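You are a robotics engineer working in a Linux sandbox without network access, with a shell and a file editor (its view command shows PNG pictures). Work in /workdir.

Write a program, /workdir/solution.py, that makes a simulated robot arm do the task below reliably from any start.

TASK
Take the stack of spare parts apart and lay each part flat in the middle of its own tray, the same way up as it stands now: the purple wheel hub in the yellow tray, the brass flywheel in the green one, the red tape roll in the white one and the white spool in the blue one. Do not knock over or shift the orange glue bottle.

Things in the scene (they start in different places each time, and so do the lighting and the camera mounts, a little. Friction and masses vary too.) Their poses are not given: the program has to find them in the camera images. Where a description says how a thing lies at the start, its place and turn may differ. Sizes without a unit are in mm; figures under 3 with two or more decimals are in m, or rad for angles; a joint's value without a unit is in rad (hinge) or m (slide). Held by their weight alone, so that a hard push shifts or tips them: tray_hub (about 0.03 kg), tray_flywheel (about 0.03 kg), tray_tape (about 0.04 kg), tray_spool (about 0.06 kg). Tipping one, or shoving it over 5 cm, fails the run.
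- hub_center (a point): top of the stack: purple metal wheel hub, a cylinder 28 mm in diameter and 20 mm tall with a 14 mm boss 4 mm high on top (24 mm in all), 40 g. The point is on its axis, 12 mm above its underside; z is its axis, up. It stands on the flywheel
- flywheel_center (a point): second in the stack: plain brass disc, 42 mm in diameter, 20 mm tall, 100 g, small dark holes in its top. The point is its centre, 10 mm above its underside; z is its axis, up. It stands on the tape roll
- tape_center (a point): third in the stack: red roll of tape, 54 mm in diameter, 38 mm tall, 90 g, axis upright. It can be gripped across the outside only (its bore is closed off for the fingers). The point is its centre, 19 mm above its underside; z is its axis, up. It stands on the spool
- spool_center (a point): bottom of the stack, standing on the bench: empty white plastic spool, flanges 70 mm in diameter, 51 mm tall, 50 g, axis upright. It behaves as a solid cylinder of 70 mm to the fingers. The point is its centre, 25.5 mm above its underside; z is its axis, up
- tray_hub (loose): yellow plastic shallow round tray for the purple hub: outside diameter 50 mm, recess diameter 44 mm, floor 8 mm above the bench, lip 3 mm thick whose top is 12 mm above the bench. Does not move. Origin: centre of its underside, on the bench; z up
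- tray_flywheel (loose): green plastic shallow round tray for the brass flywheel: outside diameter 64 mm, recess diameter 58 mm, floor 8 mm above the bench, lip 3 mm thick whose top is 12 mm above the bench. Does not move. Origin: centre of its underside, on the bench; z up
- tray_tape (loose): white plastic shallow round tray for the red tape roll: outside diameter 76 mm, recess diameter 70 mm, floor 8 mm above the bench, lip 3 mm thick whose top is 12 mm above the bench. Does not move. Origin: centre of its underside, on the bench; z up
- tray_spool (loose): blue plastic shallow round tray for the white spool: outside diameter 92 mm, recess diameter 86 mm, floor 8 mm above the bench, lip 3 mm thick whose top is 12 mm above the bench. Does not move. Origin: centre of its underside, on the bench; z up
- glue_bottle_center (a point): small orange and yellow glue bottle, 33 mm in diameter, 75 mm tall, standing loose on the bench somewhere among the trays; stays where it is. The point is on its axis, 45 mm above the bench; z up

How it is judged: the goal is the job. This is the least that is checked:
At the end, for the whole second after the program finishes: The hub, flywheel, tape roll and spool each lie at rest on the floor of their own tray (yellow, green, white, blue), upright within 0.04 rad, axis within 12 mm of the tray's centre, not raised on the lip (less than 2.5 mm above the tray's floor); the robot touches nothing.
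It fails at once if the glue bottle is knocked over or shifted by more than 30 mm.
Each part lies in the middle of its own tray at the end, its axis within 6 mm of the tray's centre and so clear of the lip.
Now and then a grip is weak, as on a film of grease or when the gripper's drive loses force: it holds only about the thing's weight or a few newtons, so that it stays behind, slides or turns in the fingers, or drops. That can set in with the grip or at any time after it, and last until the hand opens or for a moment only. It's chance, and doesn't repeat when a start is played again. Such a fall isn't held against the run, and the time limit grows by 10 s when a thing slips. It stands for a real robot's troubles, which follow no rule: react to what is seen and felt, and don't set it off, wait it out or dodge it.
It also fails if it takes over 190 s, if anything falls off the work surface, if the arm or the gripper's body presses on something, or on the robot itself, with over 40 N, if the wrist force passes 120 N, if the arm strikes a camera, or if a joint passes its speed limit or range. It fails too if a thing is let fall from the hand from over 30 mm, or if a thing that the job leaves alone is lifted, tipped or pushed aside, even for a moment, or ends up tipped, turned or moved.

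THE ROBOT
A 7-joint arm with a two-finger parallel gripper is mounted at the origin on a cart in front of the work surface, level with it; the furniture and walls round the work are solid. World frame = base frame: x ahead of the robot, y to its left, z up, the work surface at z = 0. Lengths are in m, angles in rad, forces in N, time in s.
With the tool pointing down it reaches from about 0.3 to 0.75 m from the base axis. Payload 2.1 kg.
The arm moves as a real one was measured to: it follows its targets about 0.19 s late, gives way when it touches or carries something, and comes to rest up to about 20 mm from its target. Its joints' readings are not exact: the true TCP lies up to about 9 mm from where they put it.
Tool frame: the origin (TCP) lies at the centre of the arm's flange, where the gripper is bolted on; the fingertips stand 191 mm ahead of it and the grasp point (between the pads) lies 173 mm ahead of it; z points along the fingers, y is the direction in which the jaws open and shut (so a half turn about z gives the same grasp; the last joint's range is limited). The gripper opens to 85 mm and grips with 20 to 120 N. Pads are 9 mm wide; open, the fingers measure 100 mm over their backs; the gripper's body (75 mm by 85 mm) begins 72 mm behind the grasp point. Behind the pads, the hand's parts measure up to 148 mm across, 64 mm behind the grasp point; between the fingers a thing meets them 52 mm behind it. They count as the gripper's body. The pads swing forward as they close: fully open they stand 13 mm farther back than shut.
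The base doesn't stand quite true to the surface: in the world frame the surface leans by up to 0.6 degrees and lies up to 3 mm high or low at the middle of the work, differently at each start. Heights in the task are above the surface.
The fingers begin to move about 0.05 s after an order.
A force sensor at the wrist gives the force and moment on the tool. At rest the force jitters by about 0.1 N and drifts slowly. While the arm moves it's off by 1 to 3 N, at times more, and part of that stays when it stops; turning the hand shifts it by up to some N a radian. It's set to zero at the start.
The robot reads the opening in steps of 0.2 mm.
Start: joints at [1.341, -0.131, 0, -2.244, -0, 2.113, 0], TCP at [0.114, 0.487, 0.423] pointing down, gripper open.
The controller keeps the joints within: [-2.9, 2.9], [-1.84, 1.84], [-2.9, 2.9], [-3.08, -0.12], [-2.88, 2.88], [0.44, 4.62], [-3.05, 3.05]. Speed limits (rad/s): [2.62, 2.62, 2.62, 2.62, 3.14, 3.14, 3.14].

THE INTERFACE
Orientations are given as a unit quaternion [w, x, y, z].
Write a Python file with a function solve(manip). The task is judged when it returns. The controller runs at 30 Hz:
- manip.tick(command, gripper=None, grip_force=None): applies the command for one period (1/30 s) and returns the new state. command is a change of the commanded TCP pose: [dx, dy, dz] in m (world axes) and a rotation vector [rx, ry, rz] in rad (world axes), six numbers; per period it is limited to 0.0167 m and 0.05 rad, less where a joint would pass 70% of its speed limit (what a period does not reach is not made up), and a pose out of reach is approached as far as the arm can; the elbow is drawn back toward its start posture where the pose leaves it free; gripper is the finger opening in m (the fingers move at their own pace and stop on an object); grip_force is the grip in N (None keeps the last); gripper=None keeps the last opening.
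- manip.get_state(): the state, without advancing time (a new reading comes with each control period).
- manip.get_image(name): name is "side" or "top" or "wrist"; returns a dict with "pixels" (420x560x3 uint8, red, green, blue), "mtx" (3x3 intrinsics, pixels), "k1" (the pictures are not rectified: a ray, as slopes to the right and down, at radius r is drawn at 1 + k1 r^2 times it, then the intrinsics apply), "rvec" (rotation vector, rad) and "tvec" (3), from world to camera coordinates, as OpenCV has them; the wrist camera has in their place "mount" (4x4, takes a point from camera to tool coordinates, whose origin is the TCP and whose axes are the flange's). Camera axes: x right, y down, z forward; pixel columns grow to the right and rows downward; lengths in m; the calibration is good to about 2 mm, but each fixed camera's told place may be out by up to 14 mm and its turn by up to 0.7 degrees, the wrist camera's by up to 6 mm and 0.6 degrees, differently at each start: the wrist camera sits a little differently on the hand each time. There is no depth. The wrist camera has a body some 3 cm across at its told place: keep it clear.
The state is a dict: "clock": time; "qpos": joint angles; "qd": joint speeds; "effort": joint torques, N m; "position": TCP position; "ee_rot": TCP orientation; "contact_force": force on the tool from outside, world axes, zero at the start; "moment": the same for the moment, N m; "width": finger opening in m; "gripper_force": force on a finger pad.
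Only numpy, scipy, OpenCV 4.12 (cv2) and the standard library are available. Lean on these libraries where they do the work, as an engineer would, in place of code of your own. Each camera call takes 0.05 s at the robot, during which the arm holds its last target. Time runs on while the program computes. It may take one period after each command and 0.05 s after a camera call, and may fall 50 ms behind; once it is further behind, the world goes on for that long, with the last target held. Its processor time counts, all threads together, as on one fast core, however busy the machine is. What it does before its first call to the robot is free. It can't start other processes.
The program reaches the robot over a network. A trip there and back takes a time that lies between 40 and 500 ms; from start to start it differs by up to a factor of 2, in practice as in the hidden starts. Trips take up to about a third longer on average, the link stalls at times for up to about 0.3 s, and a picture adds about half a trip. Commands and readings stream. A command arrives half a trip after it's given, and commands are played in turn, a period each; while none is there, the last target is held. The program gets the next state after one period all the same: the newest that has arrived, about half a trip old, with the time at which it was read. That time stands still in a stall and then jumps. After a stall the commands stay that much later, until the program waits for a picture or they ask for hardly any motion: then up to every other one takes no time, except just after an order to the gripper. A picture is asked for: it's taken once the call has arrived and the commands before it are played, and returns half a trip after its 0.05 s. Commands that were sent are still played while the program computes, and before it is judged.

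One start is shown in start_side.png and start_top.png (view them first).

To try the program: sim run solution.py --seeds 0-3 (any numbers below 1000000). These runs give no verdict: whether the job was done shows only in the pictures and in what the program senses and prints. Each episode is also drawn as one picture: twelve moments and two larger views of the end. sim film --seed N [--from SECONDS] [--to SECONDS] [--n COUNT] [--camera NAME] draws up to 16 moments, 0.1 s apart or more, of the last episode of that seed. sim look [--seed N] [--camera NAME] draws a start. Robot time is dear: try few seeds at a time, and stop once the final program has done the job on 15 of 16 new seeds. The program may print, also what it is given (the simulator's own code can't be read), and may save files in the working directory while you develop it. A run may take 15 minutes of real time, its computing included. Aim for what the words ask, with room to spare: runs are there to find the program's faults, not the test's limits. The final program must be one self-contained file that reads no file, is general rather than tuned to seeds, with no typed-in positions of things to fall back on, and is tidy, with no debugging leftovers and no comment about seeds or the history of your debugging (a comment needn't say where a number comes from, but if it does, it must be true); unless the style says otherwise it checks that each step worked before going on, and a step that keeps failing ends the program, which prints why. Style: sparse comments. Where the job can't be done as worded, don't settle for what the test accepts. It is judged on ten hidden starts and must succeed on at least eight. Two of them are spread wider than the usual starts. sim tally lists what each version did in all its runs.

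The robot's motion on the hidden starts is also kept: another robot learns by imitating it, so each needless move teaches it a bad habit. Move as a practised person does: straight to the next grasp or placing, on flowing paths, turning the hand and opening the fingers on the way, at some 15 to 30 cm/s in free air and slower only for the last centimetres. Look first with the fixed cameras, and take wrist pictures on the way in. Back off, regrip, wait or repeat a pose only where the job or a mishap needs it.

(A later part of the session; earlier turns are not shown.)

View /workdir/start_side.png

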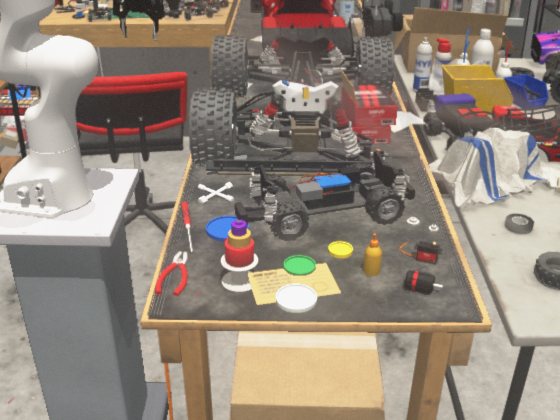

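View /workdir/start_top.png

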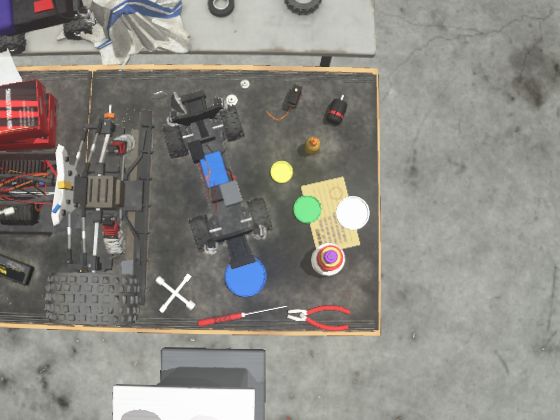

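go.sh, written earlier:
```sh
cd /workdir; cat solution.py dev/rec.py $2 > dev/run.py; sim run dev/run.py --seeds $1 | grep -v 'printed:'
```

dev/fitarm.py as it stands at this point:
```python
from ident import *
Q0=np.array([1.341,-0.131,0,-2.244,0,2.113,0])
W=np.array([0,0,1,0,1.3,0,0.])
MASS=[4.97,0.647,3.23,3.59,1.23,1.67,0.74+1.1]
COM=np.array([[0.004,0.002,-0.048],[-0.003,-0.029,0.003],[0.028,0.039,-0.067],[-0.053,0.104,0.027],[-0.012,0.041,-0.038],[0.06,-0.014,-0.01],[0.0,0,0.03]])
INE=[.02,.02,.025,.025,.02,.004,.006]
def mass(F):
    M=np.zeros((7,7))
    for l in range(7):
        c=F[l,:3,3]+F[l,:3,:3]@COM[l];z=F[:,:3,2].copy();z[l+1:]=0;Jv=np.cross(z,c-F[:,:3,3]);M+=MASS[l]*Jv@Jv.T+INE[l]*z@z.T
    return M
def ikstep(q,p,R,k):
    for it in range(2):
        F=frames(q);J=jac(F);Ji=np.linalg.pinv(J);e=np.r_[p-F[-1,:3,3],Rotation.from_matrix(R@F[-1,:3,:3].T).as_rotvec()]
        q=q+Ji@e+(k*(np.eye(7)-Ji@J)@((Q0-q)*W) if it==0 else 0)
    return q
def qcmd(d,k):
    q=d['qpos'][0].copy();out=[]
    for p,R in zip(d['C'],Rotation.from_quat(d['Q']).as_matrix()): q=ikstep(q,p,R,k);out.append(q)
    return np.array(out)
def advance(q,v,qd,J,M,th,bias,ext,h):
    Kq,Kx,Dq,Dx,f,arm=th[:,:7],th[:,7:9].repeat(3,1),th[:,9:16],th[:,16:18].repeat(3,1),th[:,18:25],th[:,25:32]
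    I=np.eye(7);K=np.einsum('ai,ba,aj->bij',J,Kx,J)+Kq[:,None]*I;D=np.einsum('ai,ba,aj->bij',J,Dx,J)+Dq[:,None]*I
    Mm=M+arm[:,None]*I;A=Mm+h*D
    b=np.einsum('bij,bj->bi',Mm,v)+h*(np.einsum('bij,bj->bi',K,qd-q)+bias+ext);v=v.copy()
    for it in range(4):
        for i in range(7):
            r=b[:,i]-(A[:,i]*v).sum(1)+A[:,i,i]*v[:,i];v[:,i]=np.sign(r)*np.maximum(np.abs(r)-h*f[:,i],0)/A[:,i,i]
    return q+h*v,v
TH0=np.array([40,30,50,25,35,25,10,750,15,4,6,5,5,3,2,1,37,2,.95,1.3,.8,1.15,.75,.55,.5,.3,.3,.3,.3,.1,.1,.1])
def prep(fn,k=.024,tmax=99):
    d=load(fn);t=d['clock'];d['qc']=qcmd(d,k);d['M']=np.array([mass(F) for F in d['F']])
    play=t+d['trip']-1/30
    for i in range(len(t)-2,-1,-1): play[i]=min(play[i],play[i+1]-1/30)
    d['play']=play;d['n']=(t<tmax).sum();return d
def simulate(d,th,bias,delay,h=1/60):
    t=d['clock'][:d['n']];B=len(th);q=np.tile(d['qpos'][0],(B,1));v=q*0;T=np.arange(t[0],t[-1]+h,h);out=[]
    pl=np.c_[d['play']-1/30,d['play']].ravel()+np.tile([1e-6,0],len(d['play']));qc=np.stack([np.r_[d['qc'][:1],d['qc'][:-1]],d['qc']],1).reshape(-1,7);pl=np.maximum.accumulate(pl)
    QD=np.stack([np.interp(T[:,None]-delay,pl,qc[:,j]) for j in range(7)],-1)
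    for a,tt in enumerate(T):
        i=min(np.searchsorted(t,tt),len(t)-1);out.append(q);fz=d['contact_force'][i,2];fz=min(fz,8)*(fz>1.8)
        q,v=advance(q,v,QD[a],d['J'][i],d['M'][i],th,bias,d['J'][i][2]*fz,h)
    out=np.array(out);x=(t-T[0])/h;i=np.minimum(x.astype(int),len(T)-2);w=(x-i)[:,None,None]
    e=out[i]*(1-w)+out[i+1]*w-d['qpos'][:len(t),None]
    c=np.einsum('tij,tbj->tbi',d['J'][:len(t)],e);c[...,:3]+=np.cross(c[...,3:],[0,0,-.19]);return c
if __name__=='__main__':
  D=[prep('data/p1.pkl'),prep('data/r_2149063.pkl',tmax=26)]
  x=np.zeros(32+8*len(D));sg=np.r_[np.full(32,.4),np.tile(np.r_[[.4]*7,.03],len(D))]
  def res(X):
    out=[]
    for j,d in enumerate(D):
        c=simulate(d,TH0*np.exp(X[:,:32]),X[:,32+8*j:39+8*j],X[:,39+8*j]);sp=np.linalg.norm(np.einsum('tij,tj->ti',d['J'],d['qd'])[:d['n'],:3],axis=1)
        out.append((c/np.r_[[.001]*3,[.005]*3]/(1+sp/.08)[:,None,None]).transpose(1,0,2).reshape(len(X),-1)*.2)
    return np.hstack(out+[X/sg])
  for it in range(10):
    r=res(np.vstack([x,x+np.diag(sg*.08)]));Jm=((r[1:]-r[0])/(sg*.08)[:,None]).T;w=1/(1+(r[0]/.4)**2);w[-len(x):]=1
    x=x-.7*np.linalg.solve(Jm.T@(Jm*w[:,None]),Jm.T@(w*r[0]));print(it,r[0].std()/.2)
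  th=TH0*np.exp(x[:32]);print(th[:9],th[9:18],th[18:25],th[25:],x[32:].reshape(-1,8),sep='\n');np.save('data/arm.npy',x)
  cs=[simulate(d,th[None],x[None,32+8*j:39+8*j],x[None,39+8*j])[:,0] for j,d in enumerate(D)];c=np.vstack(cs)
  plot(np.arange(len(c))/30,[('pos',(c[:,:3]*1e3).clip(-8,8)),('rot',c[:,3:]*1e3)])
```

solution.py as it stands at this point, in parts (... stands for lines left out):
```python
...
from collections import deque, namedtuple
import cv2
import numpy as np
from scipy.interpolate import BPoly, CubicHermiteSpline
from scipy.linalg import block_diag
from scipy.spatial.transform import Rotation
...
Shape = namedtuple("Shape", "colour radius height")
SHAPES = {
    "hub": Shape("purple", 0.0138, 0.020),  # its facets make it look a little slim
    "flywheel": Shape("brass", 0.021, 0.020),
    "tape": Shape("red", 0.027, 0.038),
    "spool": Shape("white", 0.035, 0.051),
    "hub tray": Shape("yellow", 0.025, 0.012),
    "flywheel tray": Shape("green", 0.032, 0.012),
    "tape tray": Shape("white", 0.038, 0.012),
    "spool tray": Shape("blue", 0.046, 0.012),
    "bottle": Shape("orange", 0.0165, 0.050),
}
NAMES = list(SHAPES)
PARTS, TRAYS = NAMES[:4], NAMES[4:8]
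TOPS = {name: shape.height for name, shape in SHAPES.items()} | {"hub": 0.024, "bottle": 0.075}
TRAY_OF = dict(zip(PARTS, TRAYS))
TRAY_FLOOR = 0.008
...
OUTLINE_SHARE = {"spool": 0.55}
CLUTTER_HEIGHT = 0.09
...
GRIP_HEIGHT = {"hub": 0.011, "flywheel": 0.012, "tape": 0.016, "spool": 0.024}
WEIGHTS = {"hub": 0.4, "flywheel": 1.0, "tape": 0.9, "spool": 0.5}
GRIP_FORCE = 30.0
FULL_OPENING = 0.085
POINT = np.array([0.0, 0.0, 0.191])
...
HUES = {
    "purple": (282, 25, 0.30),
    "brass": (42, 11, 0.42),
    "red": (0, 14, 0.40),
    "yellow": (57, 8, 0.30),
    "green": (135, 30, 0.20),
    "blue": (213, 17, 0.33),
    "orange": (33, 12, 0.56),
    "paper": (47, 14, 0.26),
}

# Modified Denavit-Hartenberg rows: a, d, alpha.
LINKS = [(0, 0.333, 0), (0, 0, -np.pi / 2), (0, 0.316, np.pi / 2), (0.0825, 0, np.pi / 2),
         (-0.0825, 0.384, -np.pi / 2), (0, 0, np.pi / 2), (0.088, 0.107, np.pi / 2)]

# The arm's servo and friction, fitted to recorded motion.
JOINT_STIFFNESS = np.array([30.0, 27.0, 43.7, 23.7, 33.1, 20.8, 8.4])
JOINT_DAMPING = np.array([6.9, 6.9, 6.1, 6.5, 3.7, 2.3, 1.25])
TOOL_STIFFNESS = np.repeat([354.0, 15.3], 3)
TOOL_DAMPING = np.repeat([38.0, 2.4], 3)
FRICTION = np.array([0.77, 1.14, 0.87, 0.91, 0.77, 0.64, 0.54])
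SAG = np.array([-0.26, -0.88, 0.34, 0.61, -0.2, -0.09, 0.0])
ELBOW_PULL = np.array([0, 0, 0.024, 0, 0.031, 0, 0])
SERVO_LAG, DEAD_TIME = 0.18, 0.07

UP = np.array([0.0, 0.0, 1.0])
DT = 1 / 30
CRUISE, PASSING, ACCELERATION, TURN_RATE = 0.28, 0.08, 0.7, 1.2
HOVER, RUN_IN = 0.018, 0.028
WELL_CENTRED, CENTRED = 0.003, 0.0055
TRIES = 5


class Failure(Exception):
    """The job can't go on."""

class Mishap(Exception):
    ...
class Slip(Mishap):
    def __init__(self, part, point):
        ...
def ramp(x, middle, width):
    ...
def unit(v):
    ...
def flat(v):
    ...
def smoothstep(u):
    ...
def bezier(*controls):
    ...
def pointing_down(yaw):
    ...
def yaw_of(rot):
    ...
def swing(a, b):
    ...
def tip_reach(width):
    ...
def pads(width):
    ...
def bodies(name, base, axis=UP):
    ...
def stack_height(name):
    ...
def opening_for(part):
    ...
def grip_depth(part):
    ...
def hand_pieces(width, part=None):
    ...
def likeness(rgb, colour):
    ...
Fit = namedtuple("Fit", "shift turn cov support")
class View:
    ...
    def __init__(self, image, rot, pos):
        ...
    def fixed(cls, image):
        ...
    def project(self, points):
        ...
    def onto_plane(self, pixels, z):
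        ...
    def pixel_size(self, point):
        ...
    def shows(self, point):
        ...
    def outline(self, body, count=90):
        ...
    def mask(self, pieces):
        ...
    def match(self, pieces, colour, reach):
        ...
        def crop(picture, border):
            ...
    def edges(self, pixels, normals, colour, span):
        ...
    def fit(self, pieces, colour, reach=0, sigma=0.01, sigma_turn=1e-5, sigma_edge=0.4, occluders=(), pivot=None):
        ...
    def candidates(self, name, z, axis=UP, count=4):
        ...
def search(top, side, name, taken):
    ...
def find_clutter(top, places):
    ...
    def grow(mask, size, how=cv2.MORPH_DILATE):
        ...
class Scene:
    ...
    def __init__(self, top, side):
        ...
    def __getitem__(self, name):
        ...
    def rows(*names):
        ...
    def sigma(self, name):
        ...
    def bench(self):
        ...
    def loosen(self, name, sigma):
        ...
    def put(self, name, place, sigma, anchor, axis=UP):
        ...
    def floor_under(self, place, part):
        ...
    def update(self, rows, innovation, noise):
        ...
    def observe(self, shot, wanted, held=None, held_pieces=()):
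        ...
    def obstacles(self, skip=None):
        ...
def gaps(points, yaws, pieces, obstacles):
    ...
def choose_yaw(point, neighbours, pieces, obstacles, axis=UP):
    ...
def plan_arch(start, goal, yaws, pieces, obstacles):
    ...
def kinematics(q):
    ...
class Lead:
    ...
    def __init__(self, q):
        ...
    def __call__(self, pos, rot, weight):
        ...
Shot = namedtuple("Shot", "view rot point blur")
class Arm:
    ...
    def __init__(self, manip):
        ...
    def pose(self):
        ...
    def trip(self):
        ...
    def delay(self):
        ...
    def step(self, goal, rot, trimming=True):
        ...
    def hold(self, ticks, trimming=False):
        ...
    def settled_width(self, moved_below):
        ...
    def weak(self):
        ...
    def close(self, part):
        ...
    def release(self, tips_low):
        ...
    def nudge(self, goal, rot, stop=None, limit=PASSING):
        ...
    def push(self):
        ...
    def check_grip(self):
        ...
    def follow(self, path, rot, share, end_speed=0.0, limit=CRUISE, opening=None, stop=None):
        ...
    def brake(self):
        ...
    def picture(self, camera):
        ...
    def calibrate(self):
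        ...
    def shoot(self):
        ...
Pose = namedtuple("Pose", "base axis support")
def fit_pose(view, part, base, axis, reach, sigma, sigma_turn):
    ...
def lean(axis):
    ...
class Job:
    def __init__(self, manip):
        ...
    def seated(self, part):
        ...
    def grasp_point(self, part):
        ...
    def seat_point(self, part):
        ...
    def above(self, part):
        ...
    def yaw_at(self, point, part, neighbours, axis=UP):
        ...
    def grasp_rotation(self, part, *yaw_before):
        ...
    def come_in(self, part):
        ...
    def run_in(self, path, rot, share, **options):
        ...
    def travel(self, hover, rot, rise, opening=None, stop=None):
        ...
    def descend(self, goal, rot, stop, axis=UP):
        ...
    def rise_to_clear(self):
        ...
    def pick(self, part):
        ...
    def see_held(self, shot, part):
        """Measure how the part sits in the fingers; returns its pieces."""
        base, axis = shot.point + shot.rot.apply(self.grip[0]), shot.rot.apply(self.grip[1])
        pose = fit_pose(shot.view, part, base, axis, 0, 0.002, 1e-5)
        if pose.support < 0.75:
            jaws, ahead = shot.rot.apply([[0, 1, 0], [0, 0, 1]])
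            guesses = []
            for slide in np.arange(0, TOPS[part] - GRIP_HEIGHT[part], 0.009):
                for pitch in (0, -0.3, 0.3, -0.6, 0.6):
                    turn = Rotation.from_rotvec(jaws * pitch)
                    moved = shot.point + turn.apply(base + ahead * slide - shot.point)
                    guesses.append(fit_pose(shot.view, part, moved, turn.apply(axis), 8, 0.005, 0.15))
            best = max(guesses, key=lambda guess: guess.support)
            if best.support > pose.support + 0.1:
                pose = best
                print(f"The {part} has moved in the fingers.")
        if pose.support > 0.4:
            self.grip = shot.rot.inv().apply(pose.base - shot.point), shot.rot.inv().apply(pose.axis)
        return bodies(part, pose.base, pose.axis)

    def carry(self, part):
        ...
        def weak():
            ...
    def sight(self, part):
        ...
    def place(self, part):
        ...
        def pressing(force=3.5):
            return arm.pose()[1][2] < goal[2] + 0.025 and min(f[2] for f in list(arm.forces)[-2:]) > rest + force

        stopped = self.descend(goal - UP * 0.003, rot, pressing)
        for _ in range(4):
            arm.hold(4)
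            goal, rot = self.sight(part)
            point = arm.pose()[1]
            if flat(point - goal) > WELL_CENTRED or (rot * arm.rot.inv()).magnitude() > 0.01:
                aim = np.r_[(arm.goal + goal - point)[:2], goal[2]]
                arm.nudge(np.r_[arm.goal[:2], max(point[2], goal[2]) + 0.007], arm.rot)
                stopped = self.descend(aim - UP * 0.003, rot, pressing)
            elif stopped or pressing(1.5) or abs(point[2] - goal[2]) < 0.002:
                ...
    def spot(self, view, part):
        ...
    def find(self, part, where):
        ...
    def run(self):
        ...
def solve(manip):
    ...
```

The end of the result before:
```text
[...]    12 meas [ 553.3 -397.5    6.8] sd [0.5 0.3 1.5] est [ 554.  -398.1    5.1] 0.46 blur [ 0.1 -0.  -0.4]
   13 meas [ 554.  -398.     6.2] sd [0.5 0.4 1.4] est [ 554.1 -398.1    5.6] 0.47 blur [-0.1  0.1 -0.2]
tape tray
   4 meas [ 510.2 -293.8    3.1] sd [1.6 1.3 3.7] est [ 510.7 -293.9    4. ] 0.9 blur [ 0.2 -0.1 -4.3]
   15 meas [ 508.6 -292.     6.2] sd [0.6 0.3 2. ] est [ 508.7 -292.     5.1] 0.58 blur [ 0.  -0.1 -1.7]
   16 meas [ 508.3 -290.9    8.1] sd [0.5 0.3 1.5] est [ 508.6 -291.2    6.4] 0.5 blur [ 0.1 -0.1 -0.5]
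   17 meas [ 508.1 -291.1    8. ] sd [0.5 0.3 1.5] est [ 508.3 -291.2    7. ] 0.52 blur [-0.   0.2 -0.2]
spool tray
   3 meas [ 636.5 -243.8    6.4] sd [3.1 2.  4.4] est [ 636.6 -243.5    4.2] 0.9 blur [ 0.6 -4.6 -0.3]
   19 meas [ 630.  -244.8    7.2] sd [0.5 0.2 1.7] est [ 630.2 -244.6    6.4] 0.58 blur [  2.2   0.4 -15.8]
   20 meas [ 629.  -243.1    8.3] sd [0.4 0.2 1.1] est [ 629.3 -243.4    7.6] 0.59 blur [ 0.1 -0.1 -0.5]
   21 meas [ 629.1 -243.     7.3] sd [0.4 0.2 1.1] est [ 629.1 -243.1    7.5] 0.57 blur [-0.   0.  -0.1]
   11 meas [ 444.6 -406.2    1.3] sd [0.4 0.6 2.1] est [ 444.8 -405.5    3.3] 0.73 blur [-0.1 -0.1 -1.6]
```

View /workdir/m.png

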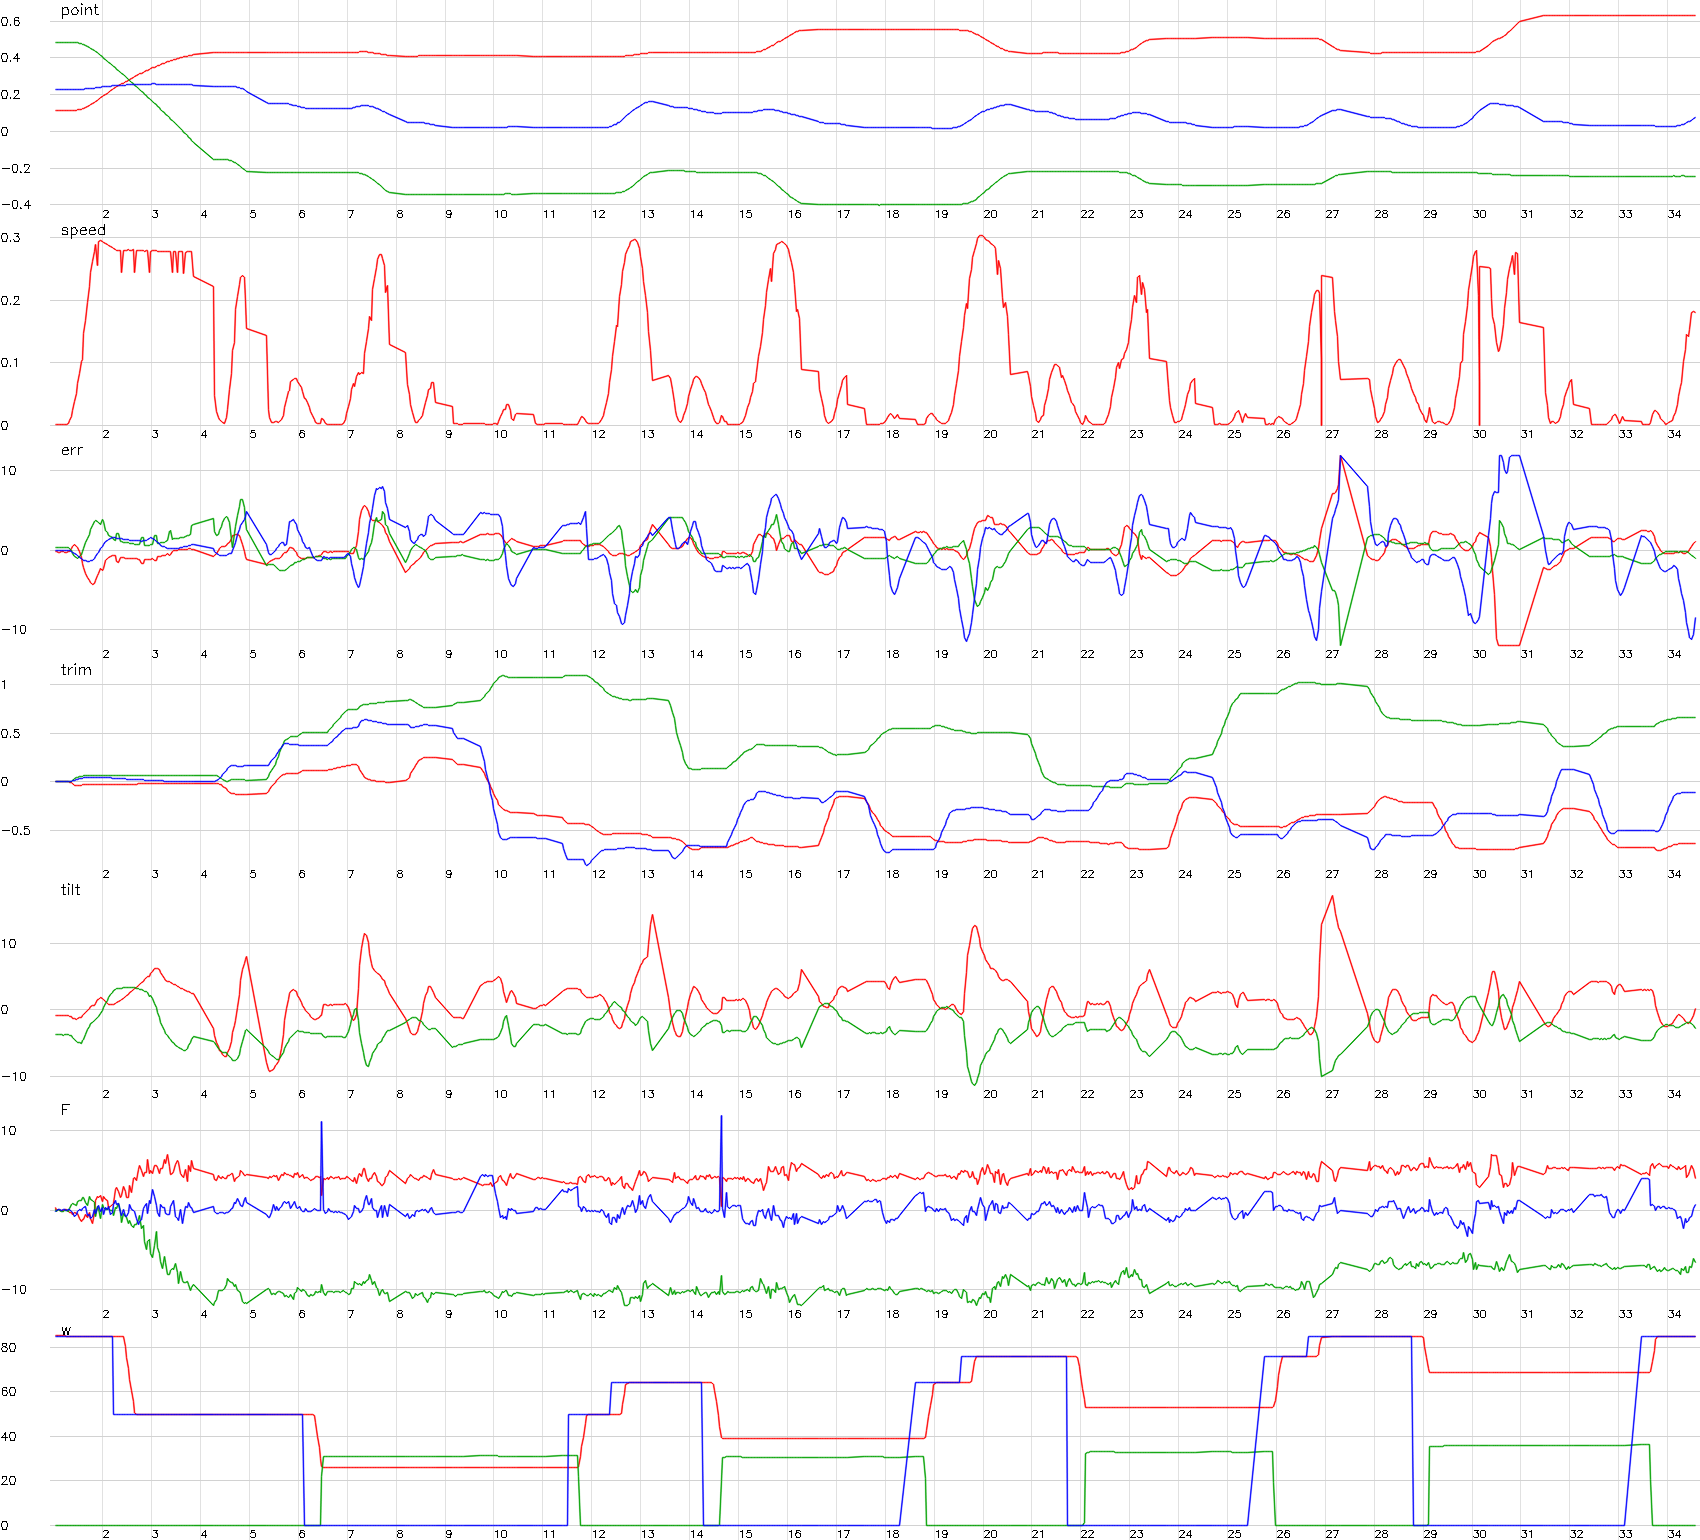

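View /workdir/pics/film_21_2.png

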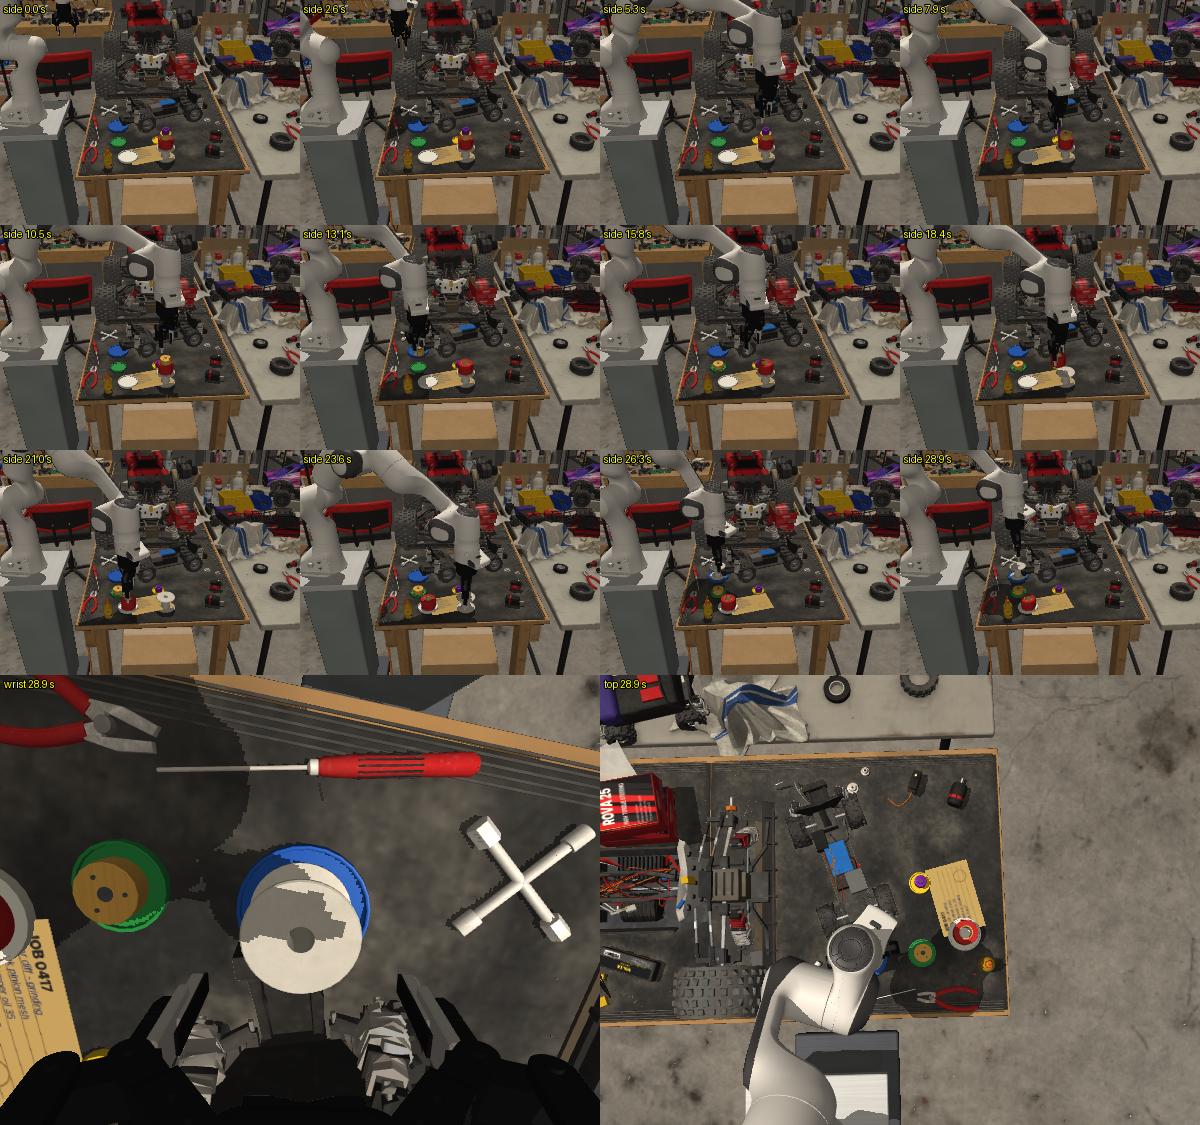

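```bash
cd /workdir; cat > dev/t_rel.py <<'E'
import pickle,sys,numpy as np,cv2
sys.path.insert(0,'.')
from solution import *
np.set_printoptions(precision=1,suppress=True,linewidth=170)
tiles=[]
for key in sys.argv[1:]:
    L=pickle.load(open(f'data/r_{key}.pkl','rb'));print(key)
    for j,b,a,f,pt,blur in L['obs']:
        n,im,sa,sb,tk=L['pics'][j]
        for part,tray in TRAY_OF.items():
            hf=[x for x in L['fits'] if x[0]==j and x[4]==SHAPES[part].colour and abs(np.ptp(np.vstack(x[3])[:,0])/2-SHAPES[part].radius)<.001]
            if tray in f and hf and sb['gripper_force']>10:
                x=hf[0];base=np.vstack(x[3]).mean(0)+x[-1][0]-UP*SHAPES[part].height/2;k=NAMES.index(tray);P=sb['position']+Rotation.from_quat(sb['ee_rot'],scalar_first=True).apply(POINT)
                print(' ',j,part,len(hf),'sup %.2f'%x[-1][3],'meas',(base-b[k]-f[tray][0])*1e3,'est',(base-a[k])*1e3,'at b %.1f'%((base-a[k]+P-pt)[2]*1e3),'cmd-meas %.1f'%((L['ticks'][tk-1][0]-P)[2]*1e3),'Fz %.1f'%sb['contact_force'][2])
E
python3 dev/t_rel.py 2182877 2149063 2115596; python3 dev/show.py 2115596 >/dev/null
```

View /workdir/m2.png

```text
2182877
  5 hub 1 sup 0.94 meas [-1.9  5.  57.3] est [-0.4  4.2 57.3] at b 45.6 cmd-meas -13.0 Fz -0.3
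  6 hub 1 sup 0.96 meas [ 1. -1.  6.] est [ 0.6 -0.6  7.7] at b 6.3 cmd-meas -2.7 Fz -0.5
  8 flywheel 1 sup 0.89 meas [-3.  -1.7 60.4] est [-2.5 -1.6 60.4] at b 49.6 cmd-meas -15.8 Fz -1.9
  9 flywheel 1 sup 0.89 meas [-0.3 -1.   8.8] est [-0.2 -0.8  8.8] at b 6.6 cmd-meas -1.5 Fz -1.1
  11 tape 1 sup 0.81 meas [-1.9 -4.3 56.6] est [-2.1 -3.4 52.7] at b 42.6 cmd-meas -7.9 Fz -1.5
  12 tape 1 sup 0.80 meas [0.  0.7 6.9] est [-0.1  0.8  8.3] at b 7.2 cmd-meas -3.6 Fz 1.5
  14 spool 1 sup 0.60 meas [-1.9  2.6 61.9] est [-1.8  2.6 62.1] at b 44.4 cmd-meas -11.2 Fz -1.3
  15 spool 1 sup 0.59 meas [ 0.3 -1.1  8.8] est [ 0.3 -0.9  9.1] at b 7.2 cmd-meas -2.9 Fz -0.4
2149063
  5 hub 1 sup 0.83 meas [-1.6 -6.7 56. ] est [-1.9 -6.  56. ] at b 41.5 cmd-meas -9.0 Fz -0.6
  6 hub 1 sup 0.82 meas [ 1.2 -2.2  7. ] est [ 1.  -1.8  8. ] at b 5.7 cmd-meas -2.1 Fz -0.2
  7 hub 1 sup 0.83 meas [ 2.8 -2.7  5. ] est [ 2.5 -2.5  5.1] at b 5.1 cmd-meas -4.7 Fz 4.5
  8 hub 1 sup 0.82 meas [-0.8  0.2  7.9] est [-0.6  0.   7.2] at b 5.6 cmd-meas -0.4 Fz -0.2
  9 hub 1 sup 0.82 meas [-1.1  0.9  6.2] est [-0.9  0.8  5.6] at b 5.5 cmd-meas -3.1 Fz 2.4
  11 flywheel 1 sup 0.81 meas [-1.2  0.9 53.8] est [-1.3  0.9 54.4] at b 42.0 cmd-meas -7.8 Fz -1.3
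  12 flywheel 1 sup 0.83 meas [ 2.8 -2.9  6.1] est [ 2.2 -2.3  7.8] at b 6.5 cmd-meas -2.9 Fz 0.0
  13 flywheel 1 sup 0.86 meas [ 0.8 -1.1  6.7] est [ 0.7 -1.   7.4] at b 6.2 cmd-meas -1.5 Fz 2.4
  15 tape 1 sup 0.78 meas [-1.3 -0.8 55.6] est [-1.4 -0.8 56.7] at b 42.3 cmd-meas -8.8 Fz -0.7
  16 tape 1 sup 0.80 meas [ 0.9 -3.2  6.8] est [ 0.5 -2.9  8.5] at b 6.9 cmd-meas -3.0 Fz 1.3
  17 tape 1 sup 0.78 meas [0.6 0.4 5.9] est [0.3 0.5 6.9] at b 6.2 cmd-meas -1.8 Fz 2.2
  19 spool 1 sup 0.48 meas [-2.2  4.2 55. ] est [-2.4  4.  55.7] at b 36.7 cmd-meas -4.1 Fz -0.8
  20 spool 1 sup 0.49 meas [ 2.1 -1.9  7.7] est [ 1.8 -1.7  8.4] at b 6.8 cmd-meas -3.0 Fz 1.4
  21 spool 1 sup 0.49 meas [ 1.  -1.4  7.5] est [ 1.  -1.3  7.3] at b 7.0 cmd-meas -1.7 Fz 4.0
2115596
  5 hub 1 sup 1.00 meas [-3.9  0.9 55.7] est [-2.4  0.9 56.1] at b 46.0 cmd-meas -14.9 Fz 0.2
  6 hub 1 sup 0.98 meas [-0.5 -1.9  7.7] est [-0.2 -1.8  7.9] at b 6.0 cmd-meas -1.8 Fz 0.2
  8 flywheel 1 sup 0.86 meas [ 1.6  8.5 55.9] est [ 1.5  8.1 56.4] at b 47.2 cmd-meas -14.0 Fz -1.9
  9 flywheel 1 sup 0.88 meas [ 0.1 -2.4  6.2] est [ 0.  -2.3  7. ] at b 5.9 cmd-meas -1.8 Fz -0.7
  10 flywheel 1 sup 0.88 meas [ 1.7 -2.4  5.9] est [ 1.6 -2.3  5.5] at b 5.5 cmd-meas -4.1 Fz 1.4
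  11 flywheel 1 sup 0.88 meas [ 2.1 -2.5  5.8] est [ 2.1 -2.5  5.6] at b 5.6 cmd-meas -7.1 Fz 3.4
  12 flywheel 1 sup 0.88 meas [0.6 0.2 6.2] est [0.7 0.1 5.9] at b 5.7 cmd-meas -0.5 Fz 2.3
  14 tape 1 sup 0.84 meas [ 2.6  2.6 56.4] est [ 2.4  2.9 57.2] at b 47.6 cmd-meas -12.5 Fz -1.5
  15 tape 1 sup 0.81 meas [ 0.7 -1.4  6.2] est [ 0.4 -0.9  7.8] at b 7.1 cmd-meas -1.7 Fz 1.4
  17 spool 1 sup 0.46 meas [ 2.6  6.2 59.3] est [ 2.6  6.  59.4] at b 49.8 cmd-meas -16.3 Fz 0.2
  18 spool 1 sup 0.50 meas [-1.2 -3.5  7.1] est [-1.2 -3.4  8. ] at b 6.8 cmd-meas -2.7 Fz -0.1
  19 spool 1 sup 0.51 meas [-0.1  1.8  7.4] est [-0.2  1.8  7.4] at b 6.6 cmd-meas -1.7 Fz 1.6
```

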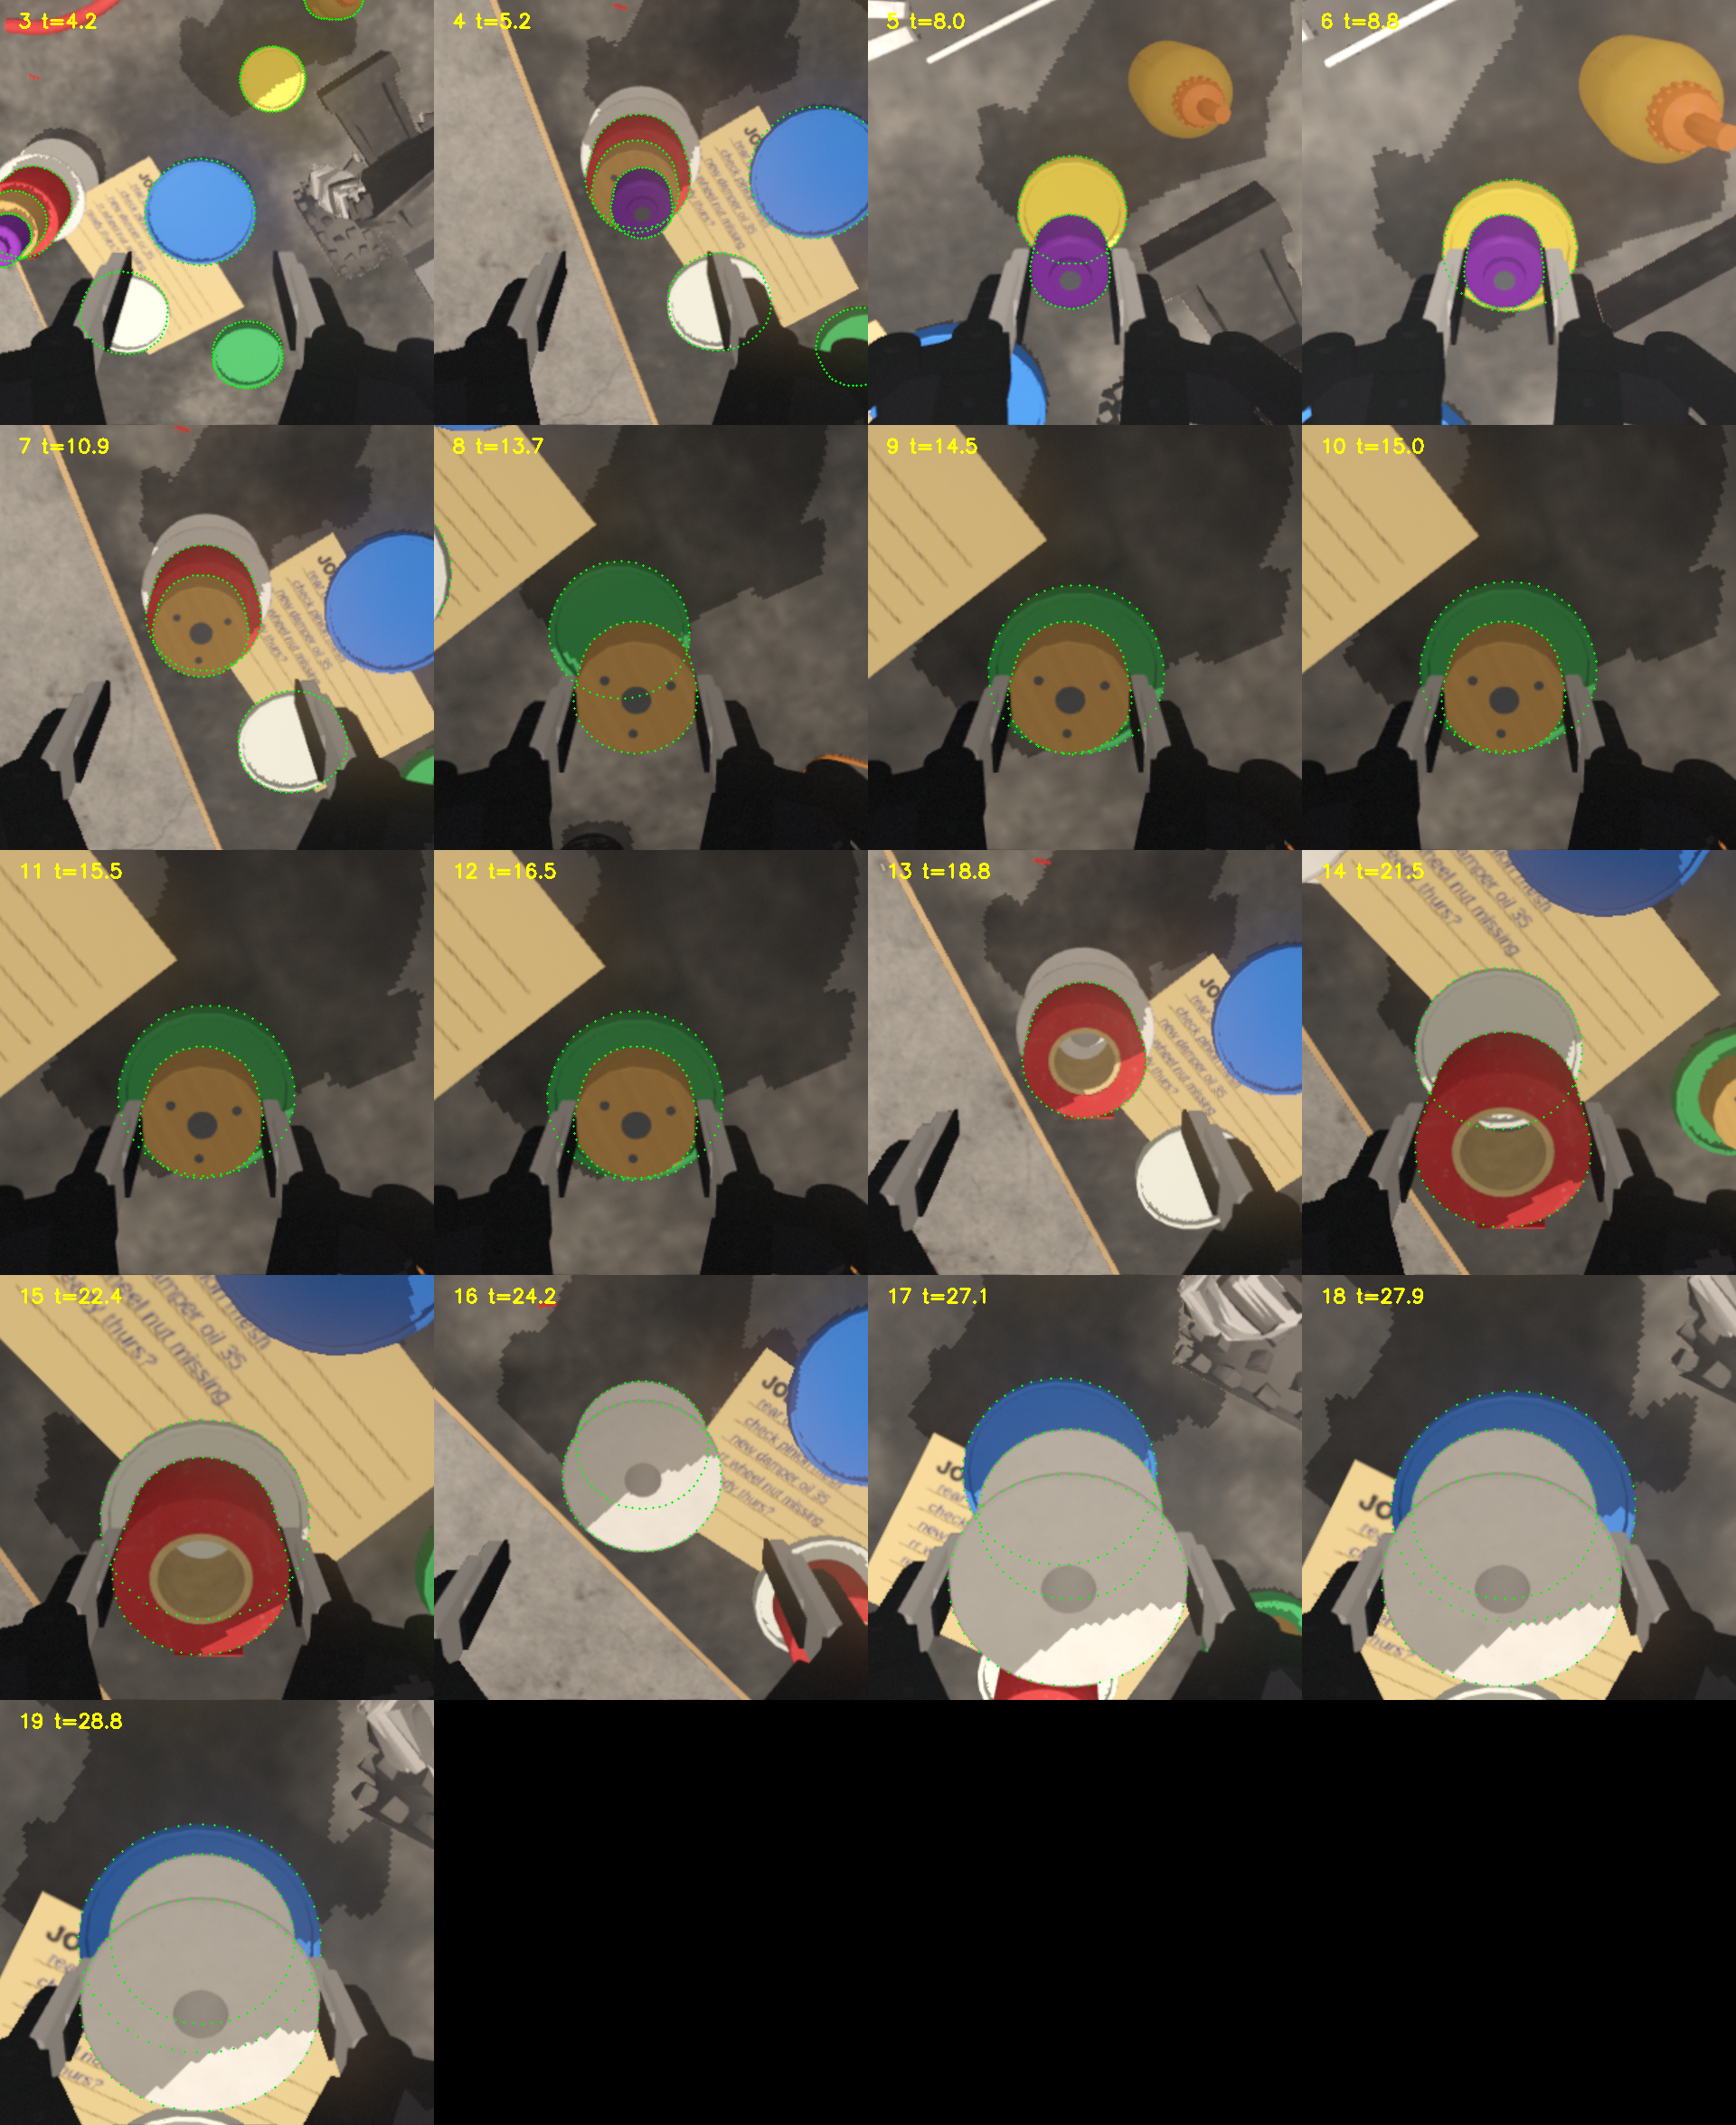

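```bash
cd /workdir; export OMP_NUM_THREADS=1; cat > dev/fit2.py <<'E'
from fitarm import *
import fitarm
from multiprocessing import Pool
fns=['data/p1.pkl']+['data/r_%s.pkl'%k for k in sys.argv[1:]]
D=[prep(f) for f in fns];N=len(D)
for d in D:
    t=d['clock'];fz=d['contact_force'][:,2];bad=np.zeros(len(t),bool)
    ev=(fz>1.8)&(np.linalg.norm(d['qd'],axis=1)<.1)|(np.r_[0,np.diff(t)]==0)
    for tt in t[ev]: bad|=(t>tt-.1)&(t<tt+.6)
    bad[0]=0;d['w']=np.where(bad,.1,1.)
    held=np.where(d['gripper_force']>10,np.interp(d['width'],[.026,.039,.053,.069],[.4,1,.9,.5]),0)
    d['contact_force']=d['contact_force'].copy();d['contact_force'][:,2]=np.where(ev&(fz>1.8),fz,-held)
src=open('dev/fitarm.py').read();exec(src[src.index('def simulate'):src.index("if __name__")].replace("fz=min(fz,8)*(fz>1.8)","fz=min(fz,8)"))
x0=np.load('data/arm.npy');x=np.r_[x0[:39],np.tile([.078,0],N)];sg=np.r_[np.full(32,.4),[.6]*7,np.tile([.05,.1],N)]
def one(a):
    j,X=a;d=D[j];th=TH0*np.exp(X[:,:32]);th[:,18:25]*=np.exp(X[:,40+2*j,None])
    c=simulate(d,th,X[:,32:39],X[:,39+2*j]);sp=np.linalg.norm(np.einsum('tij,tj->ti',d['J'],d['qd'])[:,:3],axis=1)
    return (c/np.r_[[.001]*3,[.005]*3]*(d['w']/(1+sp/.08))[:,None,None]).transpose(1,0,2).reshape(len(X),-1)*.2
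with Pool(4) as P:
  for it in range(7):
    X=np.vstack([x,x+np.diag(sg*.06)]);rs=P.map(one,[(j,X) for j in range(N)]);r=np.hstack(rs+[X/sg]);Jm=((r[1:]-r[0])/(sg*.06)[:,None]).T;w=1/(1+(r[0]/.3)**2);w[-len(x):]=1
    x=x-.8*np.linalg.solve(Jm.T@(Jm*w[:,None]),Jm.T@(w*r[0]));print(it,[(a[0].std()/.2).round(2) for a in rs])
th=TH0*np.exp(x[:32]);print(th[:9],th[9:18],th[18:25],th[25:],x[32:39],x[39:].reshape(-1,2),sep='\n')
E
python3 dev/fit2.py 2182877 2149063 2115596
```

```text
0 [np.float64(0.63), np.float64(0.52), np.float64(1.12), np.float64(0.46)]
1 [np.float64(0.63), np.float64(0.42), np.float64(1.05), np.float64(0.38)]
2 [np.float64(0.64), np.float64(0.41), np.float64(1.04), np.float64(0.38)]
3 [np.float64(0.64), np.float64(0.4), np.float64(1.04), np.float64(0.37)]
4 [np.float64(0.64), np.float64(0.4), np.float64(1.04), np.float64(0.37)]
5 [np.float64(0.64), np.float64(0.4), np.float64(1.04), np.float64(0.37)]
6 [np.float64(0.64), np.float64(0.4), np.float64(1.04), np.float64(0.37)]
[ 35.611  26.63   49.974  25.993  36.359  22.958   9.76  397.297  15.133]
[ 6.358  6.646  5.568  6.638  3.144  2.618  1.275 40.011  2.226]
[0.866 1.2   0.884 0.929 0.918 0.642 0.548]
[0.275 0.262 0.306 0.233 0.1   0.102 0.079]
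[ 0.327  0.923 -0.424 -0.612  0.141  0.157  0.001]
[[ 0.09   0.054]
 [ 0.094 -0.034]
 [ 0.093 -0.01 ]
 [ 0.093 -0.028]]
```

```bash
cd /workdir; python3 - <<'E'
s=open('solution.py').read()
def rep(a,b,n=1):
    global s
    assert s.count(a)>=1,a
    s=s.replace(a,b)
rep("[30.0, 27.0, 43.7, 23.7, 33.1, 20.8, 8.4]","[35.6, 26.6, 50.0, 26.0, 36.4, 23.0, 9.8]")
rep("[6.9, 6.9, 6.1, 6.5, 3.7, 2.3, 1.25]","[6.4, 6.6, 5.6, 6.6, 3.1, 2.6, 1.3]")
rep("[354.0, 15.3]","[397.0, 15.1]");rep("[38.0, 2.4]","[40.0, 2.2]")
rep("[0.77, 1.14, 0.87, 0.91, 0.77, 0.64, 0.54]","[0.85, 1.18, 0.87, 0.91, 0.90, 0.63, 0.54]")
rep("[-0.26, -0.88, 0.34, 0.61, -0.2, -0.09, 0.0]","[-0.33, -0.92, 0.42, 0.61, -0.14, -0.16, 0.0]")
rep("0.18, 0.07","0.18, 0.09")
rep("CENTRED = 0.003, 0.0055","CENTRED = 0.0038, 0.0052")
rep("abs(point[2] - goal[2]) < 0.002","point[2] < goal[2] + 0.0005")
rep("if pose.support < 0.75:","if pose.support < 0.7:")
open('solution.py','w').write(s)
E
bash dev/go.sh 3-8
```

```text
seed 3: ran (30.96 s, 0.33 s of it while the program computed)
  peaks (forces smoothed over 0.04 s; joint_speed as a share of its limit): {'wrist_N': 11.5, 'joint_speed': 0.48}
    The hub stands 1.8 mm from the middle of its tray.
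    The flywheel stands 1.2 mm from the middle of its tray.
    The tape stands 2.3 mm from the middle of its tray.
    The spool stands 1.6 mm from the middle of its tray.
    All four parts are in their trays.
    log 2131403
seed 4: ran (29.74 s, 0.17 s of it while the program computed)
  peaks (forces smoothed over 0.04 s; joint_speed as a share of its limit): {'wrist_N': 10.47, 'joint_speed': 0.28}
    The hub stands 1.4 mm from the middle of its tray.
    The flywheel stands 3.5 mm from the middle of its tray.
    The tape stands 1.4 mm from the middle of its tray.
    The spool stands 1.5 mm from the middle of its tray.
    All four parts are in their trays.
    log 2156107
seed 5: ran (29.11 s, 0.17 s of it while the program computed)
  peaks (forces smoothed over 0.04 s; joint_speed as a share of its limit): {'wrist_N': 12.21, 'joint_speed': 0.44}
    The hub stands 0.4 mm from the middle of its tray.
    The flywheel stands 2.3 mm from the middle of its tray.
    The tape stands 3.2 mm from the middle of its tray.
    The spool stands 0.8 mm from the middle of its tray.
    All four parts are in their trays.
    log 2086774
seed 6: ran (29.31 s, 0.19 s of it while the program computed)
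  peaks (forces smoothed over 0.04 s; joint_speed as a share of its limit): {'wrist_N': 11.74, 'joint_speed': 0.42}
    The hub stands 1.9 mm from the middle of its tray.
    The flywheel stands 1.1 mm from the middle of its tray.
    The tape stands 1.9 mm from the middle of its tray.
    The spool stands 1.2 mm from the middle of its tray.
    All four parts are in their trays.
    log 1944171
seed 7: ran (30.18 s, 0.24 s of it while the program computed)
  peaks (forces smoothed over 0.04 s; joint_speed as a share of its limit): {'wrist_N': 11.82, 'joint_speed': 0.46}
    The hub stands 1.1 mm from the middle of its tray.
    The flywheel stands 2.5 mm from the middle of its tray.
    The tape stands 1.0 mm from the middle of its tray.
    The spool stands 2.7 mm from the middle of its tray.
    All four parts are in their trays.
    log 1895992
seed 8: ran (29.87 s, 0.23 s of it while the program computed)
  peaks (forces smoothed over 0.04 s; joint_speed as a share of its limit): {'wrist_N': 12.16, 'joint_speed': 0.39}
    The hub stands 1.3 mm from the middle of its tray.
    The flywheel stands 0.9 mm from the middle of its tray.
    The tape stands 0.9 mm from the middle of its tray.
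    The spool stands 3.0 mm from the middle of its tray.
    All four parts are in their trays.
    log 2125750
seed 3 drawn, picture: /workdir/pics/film_27_3.png
seed 4 drawn, picture: /workdir/pics/film_27_4.png
seed 5 drawn, picture: /workdir/pics/film_27_5.png
seed 6 drawn, picture: /workdir/pics/film_27_6.png
seed 7 drawn, picture: /workdir/pics/film_27_7.png
seed 8 drawn, picture: /workdir/pics/film_27_8.png
6 run
```

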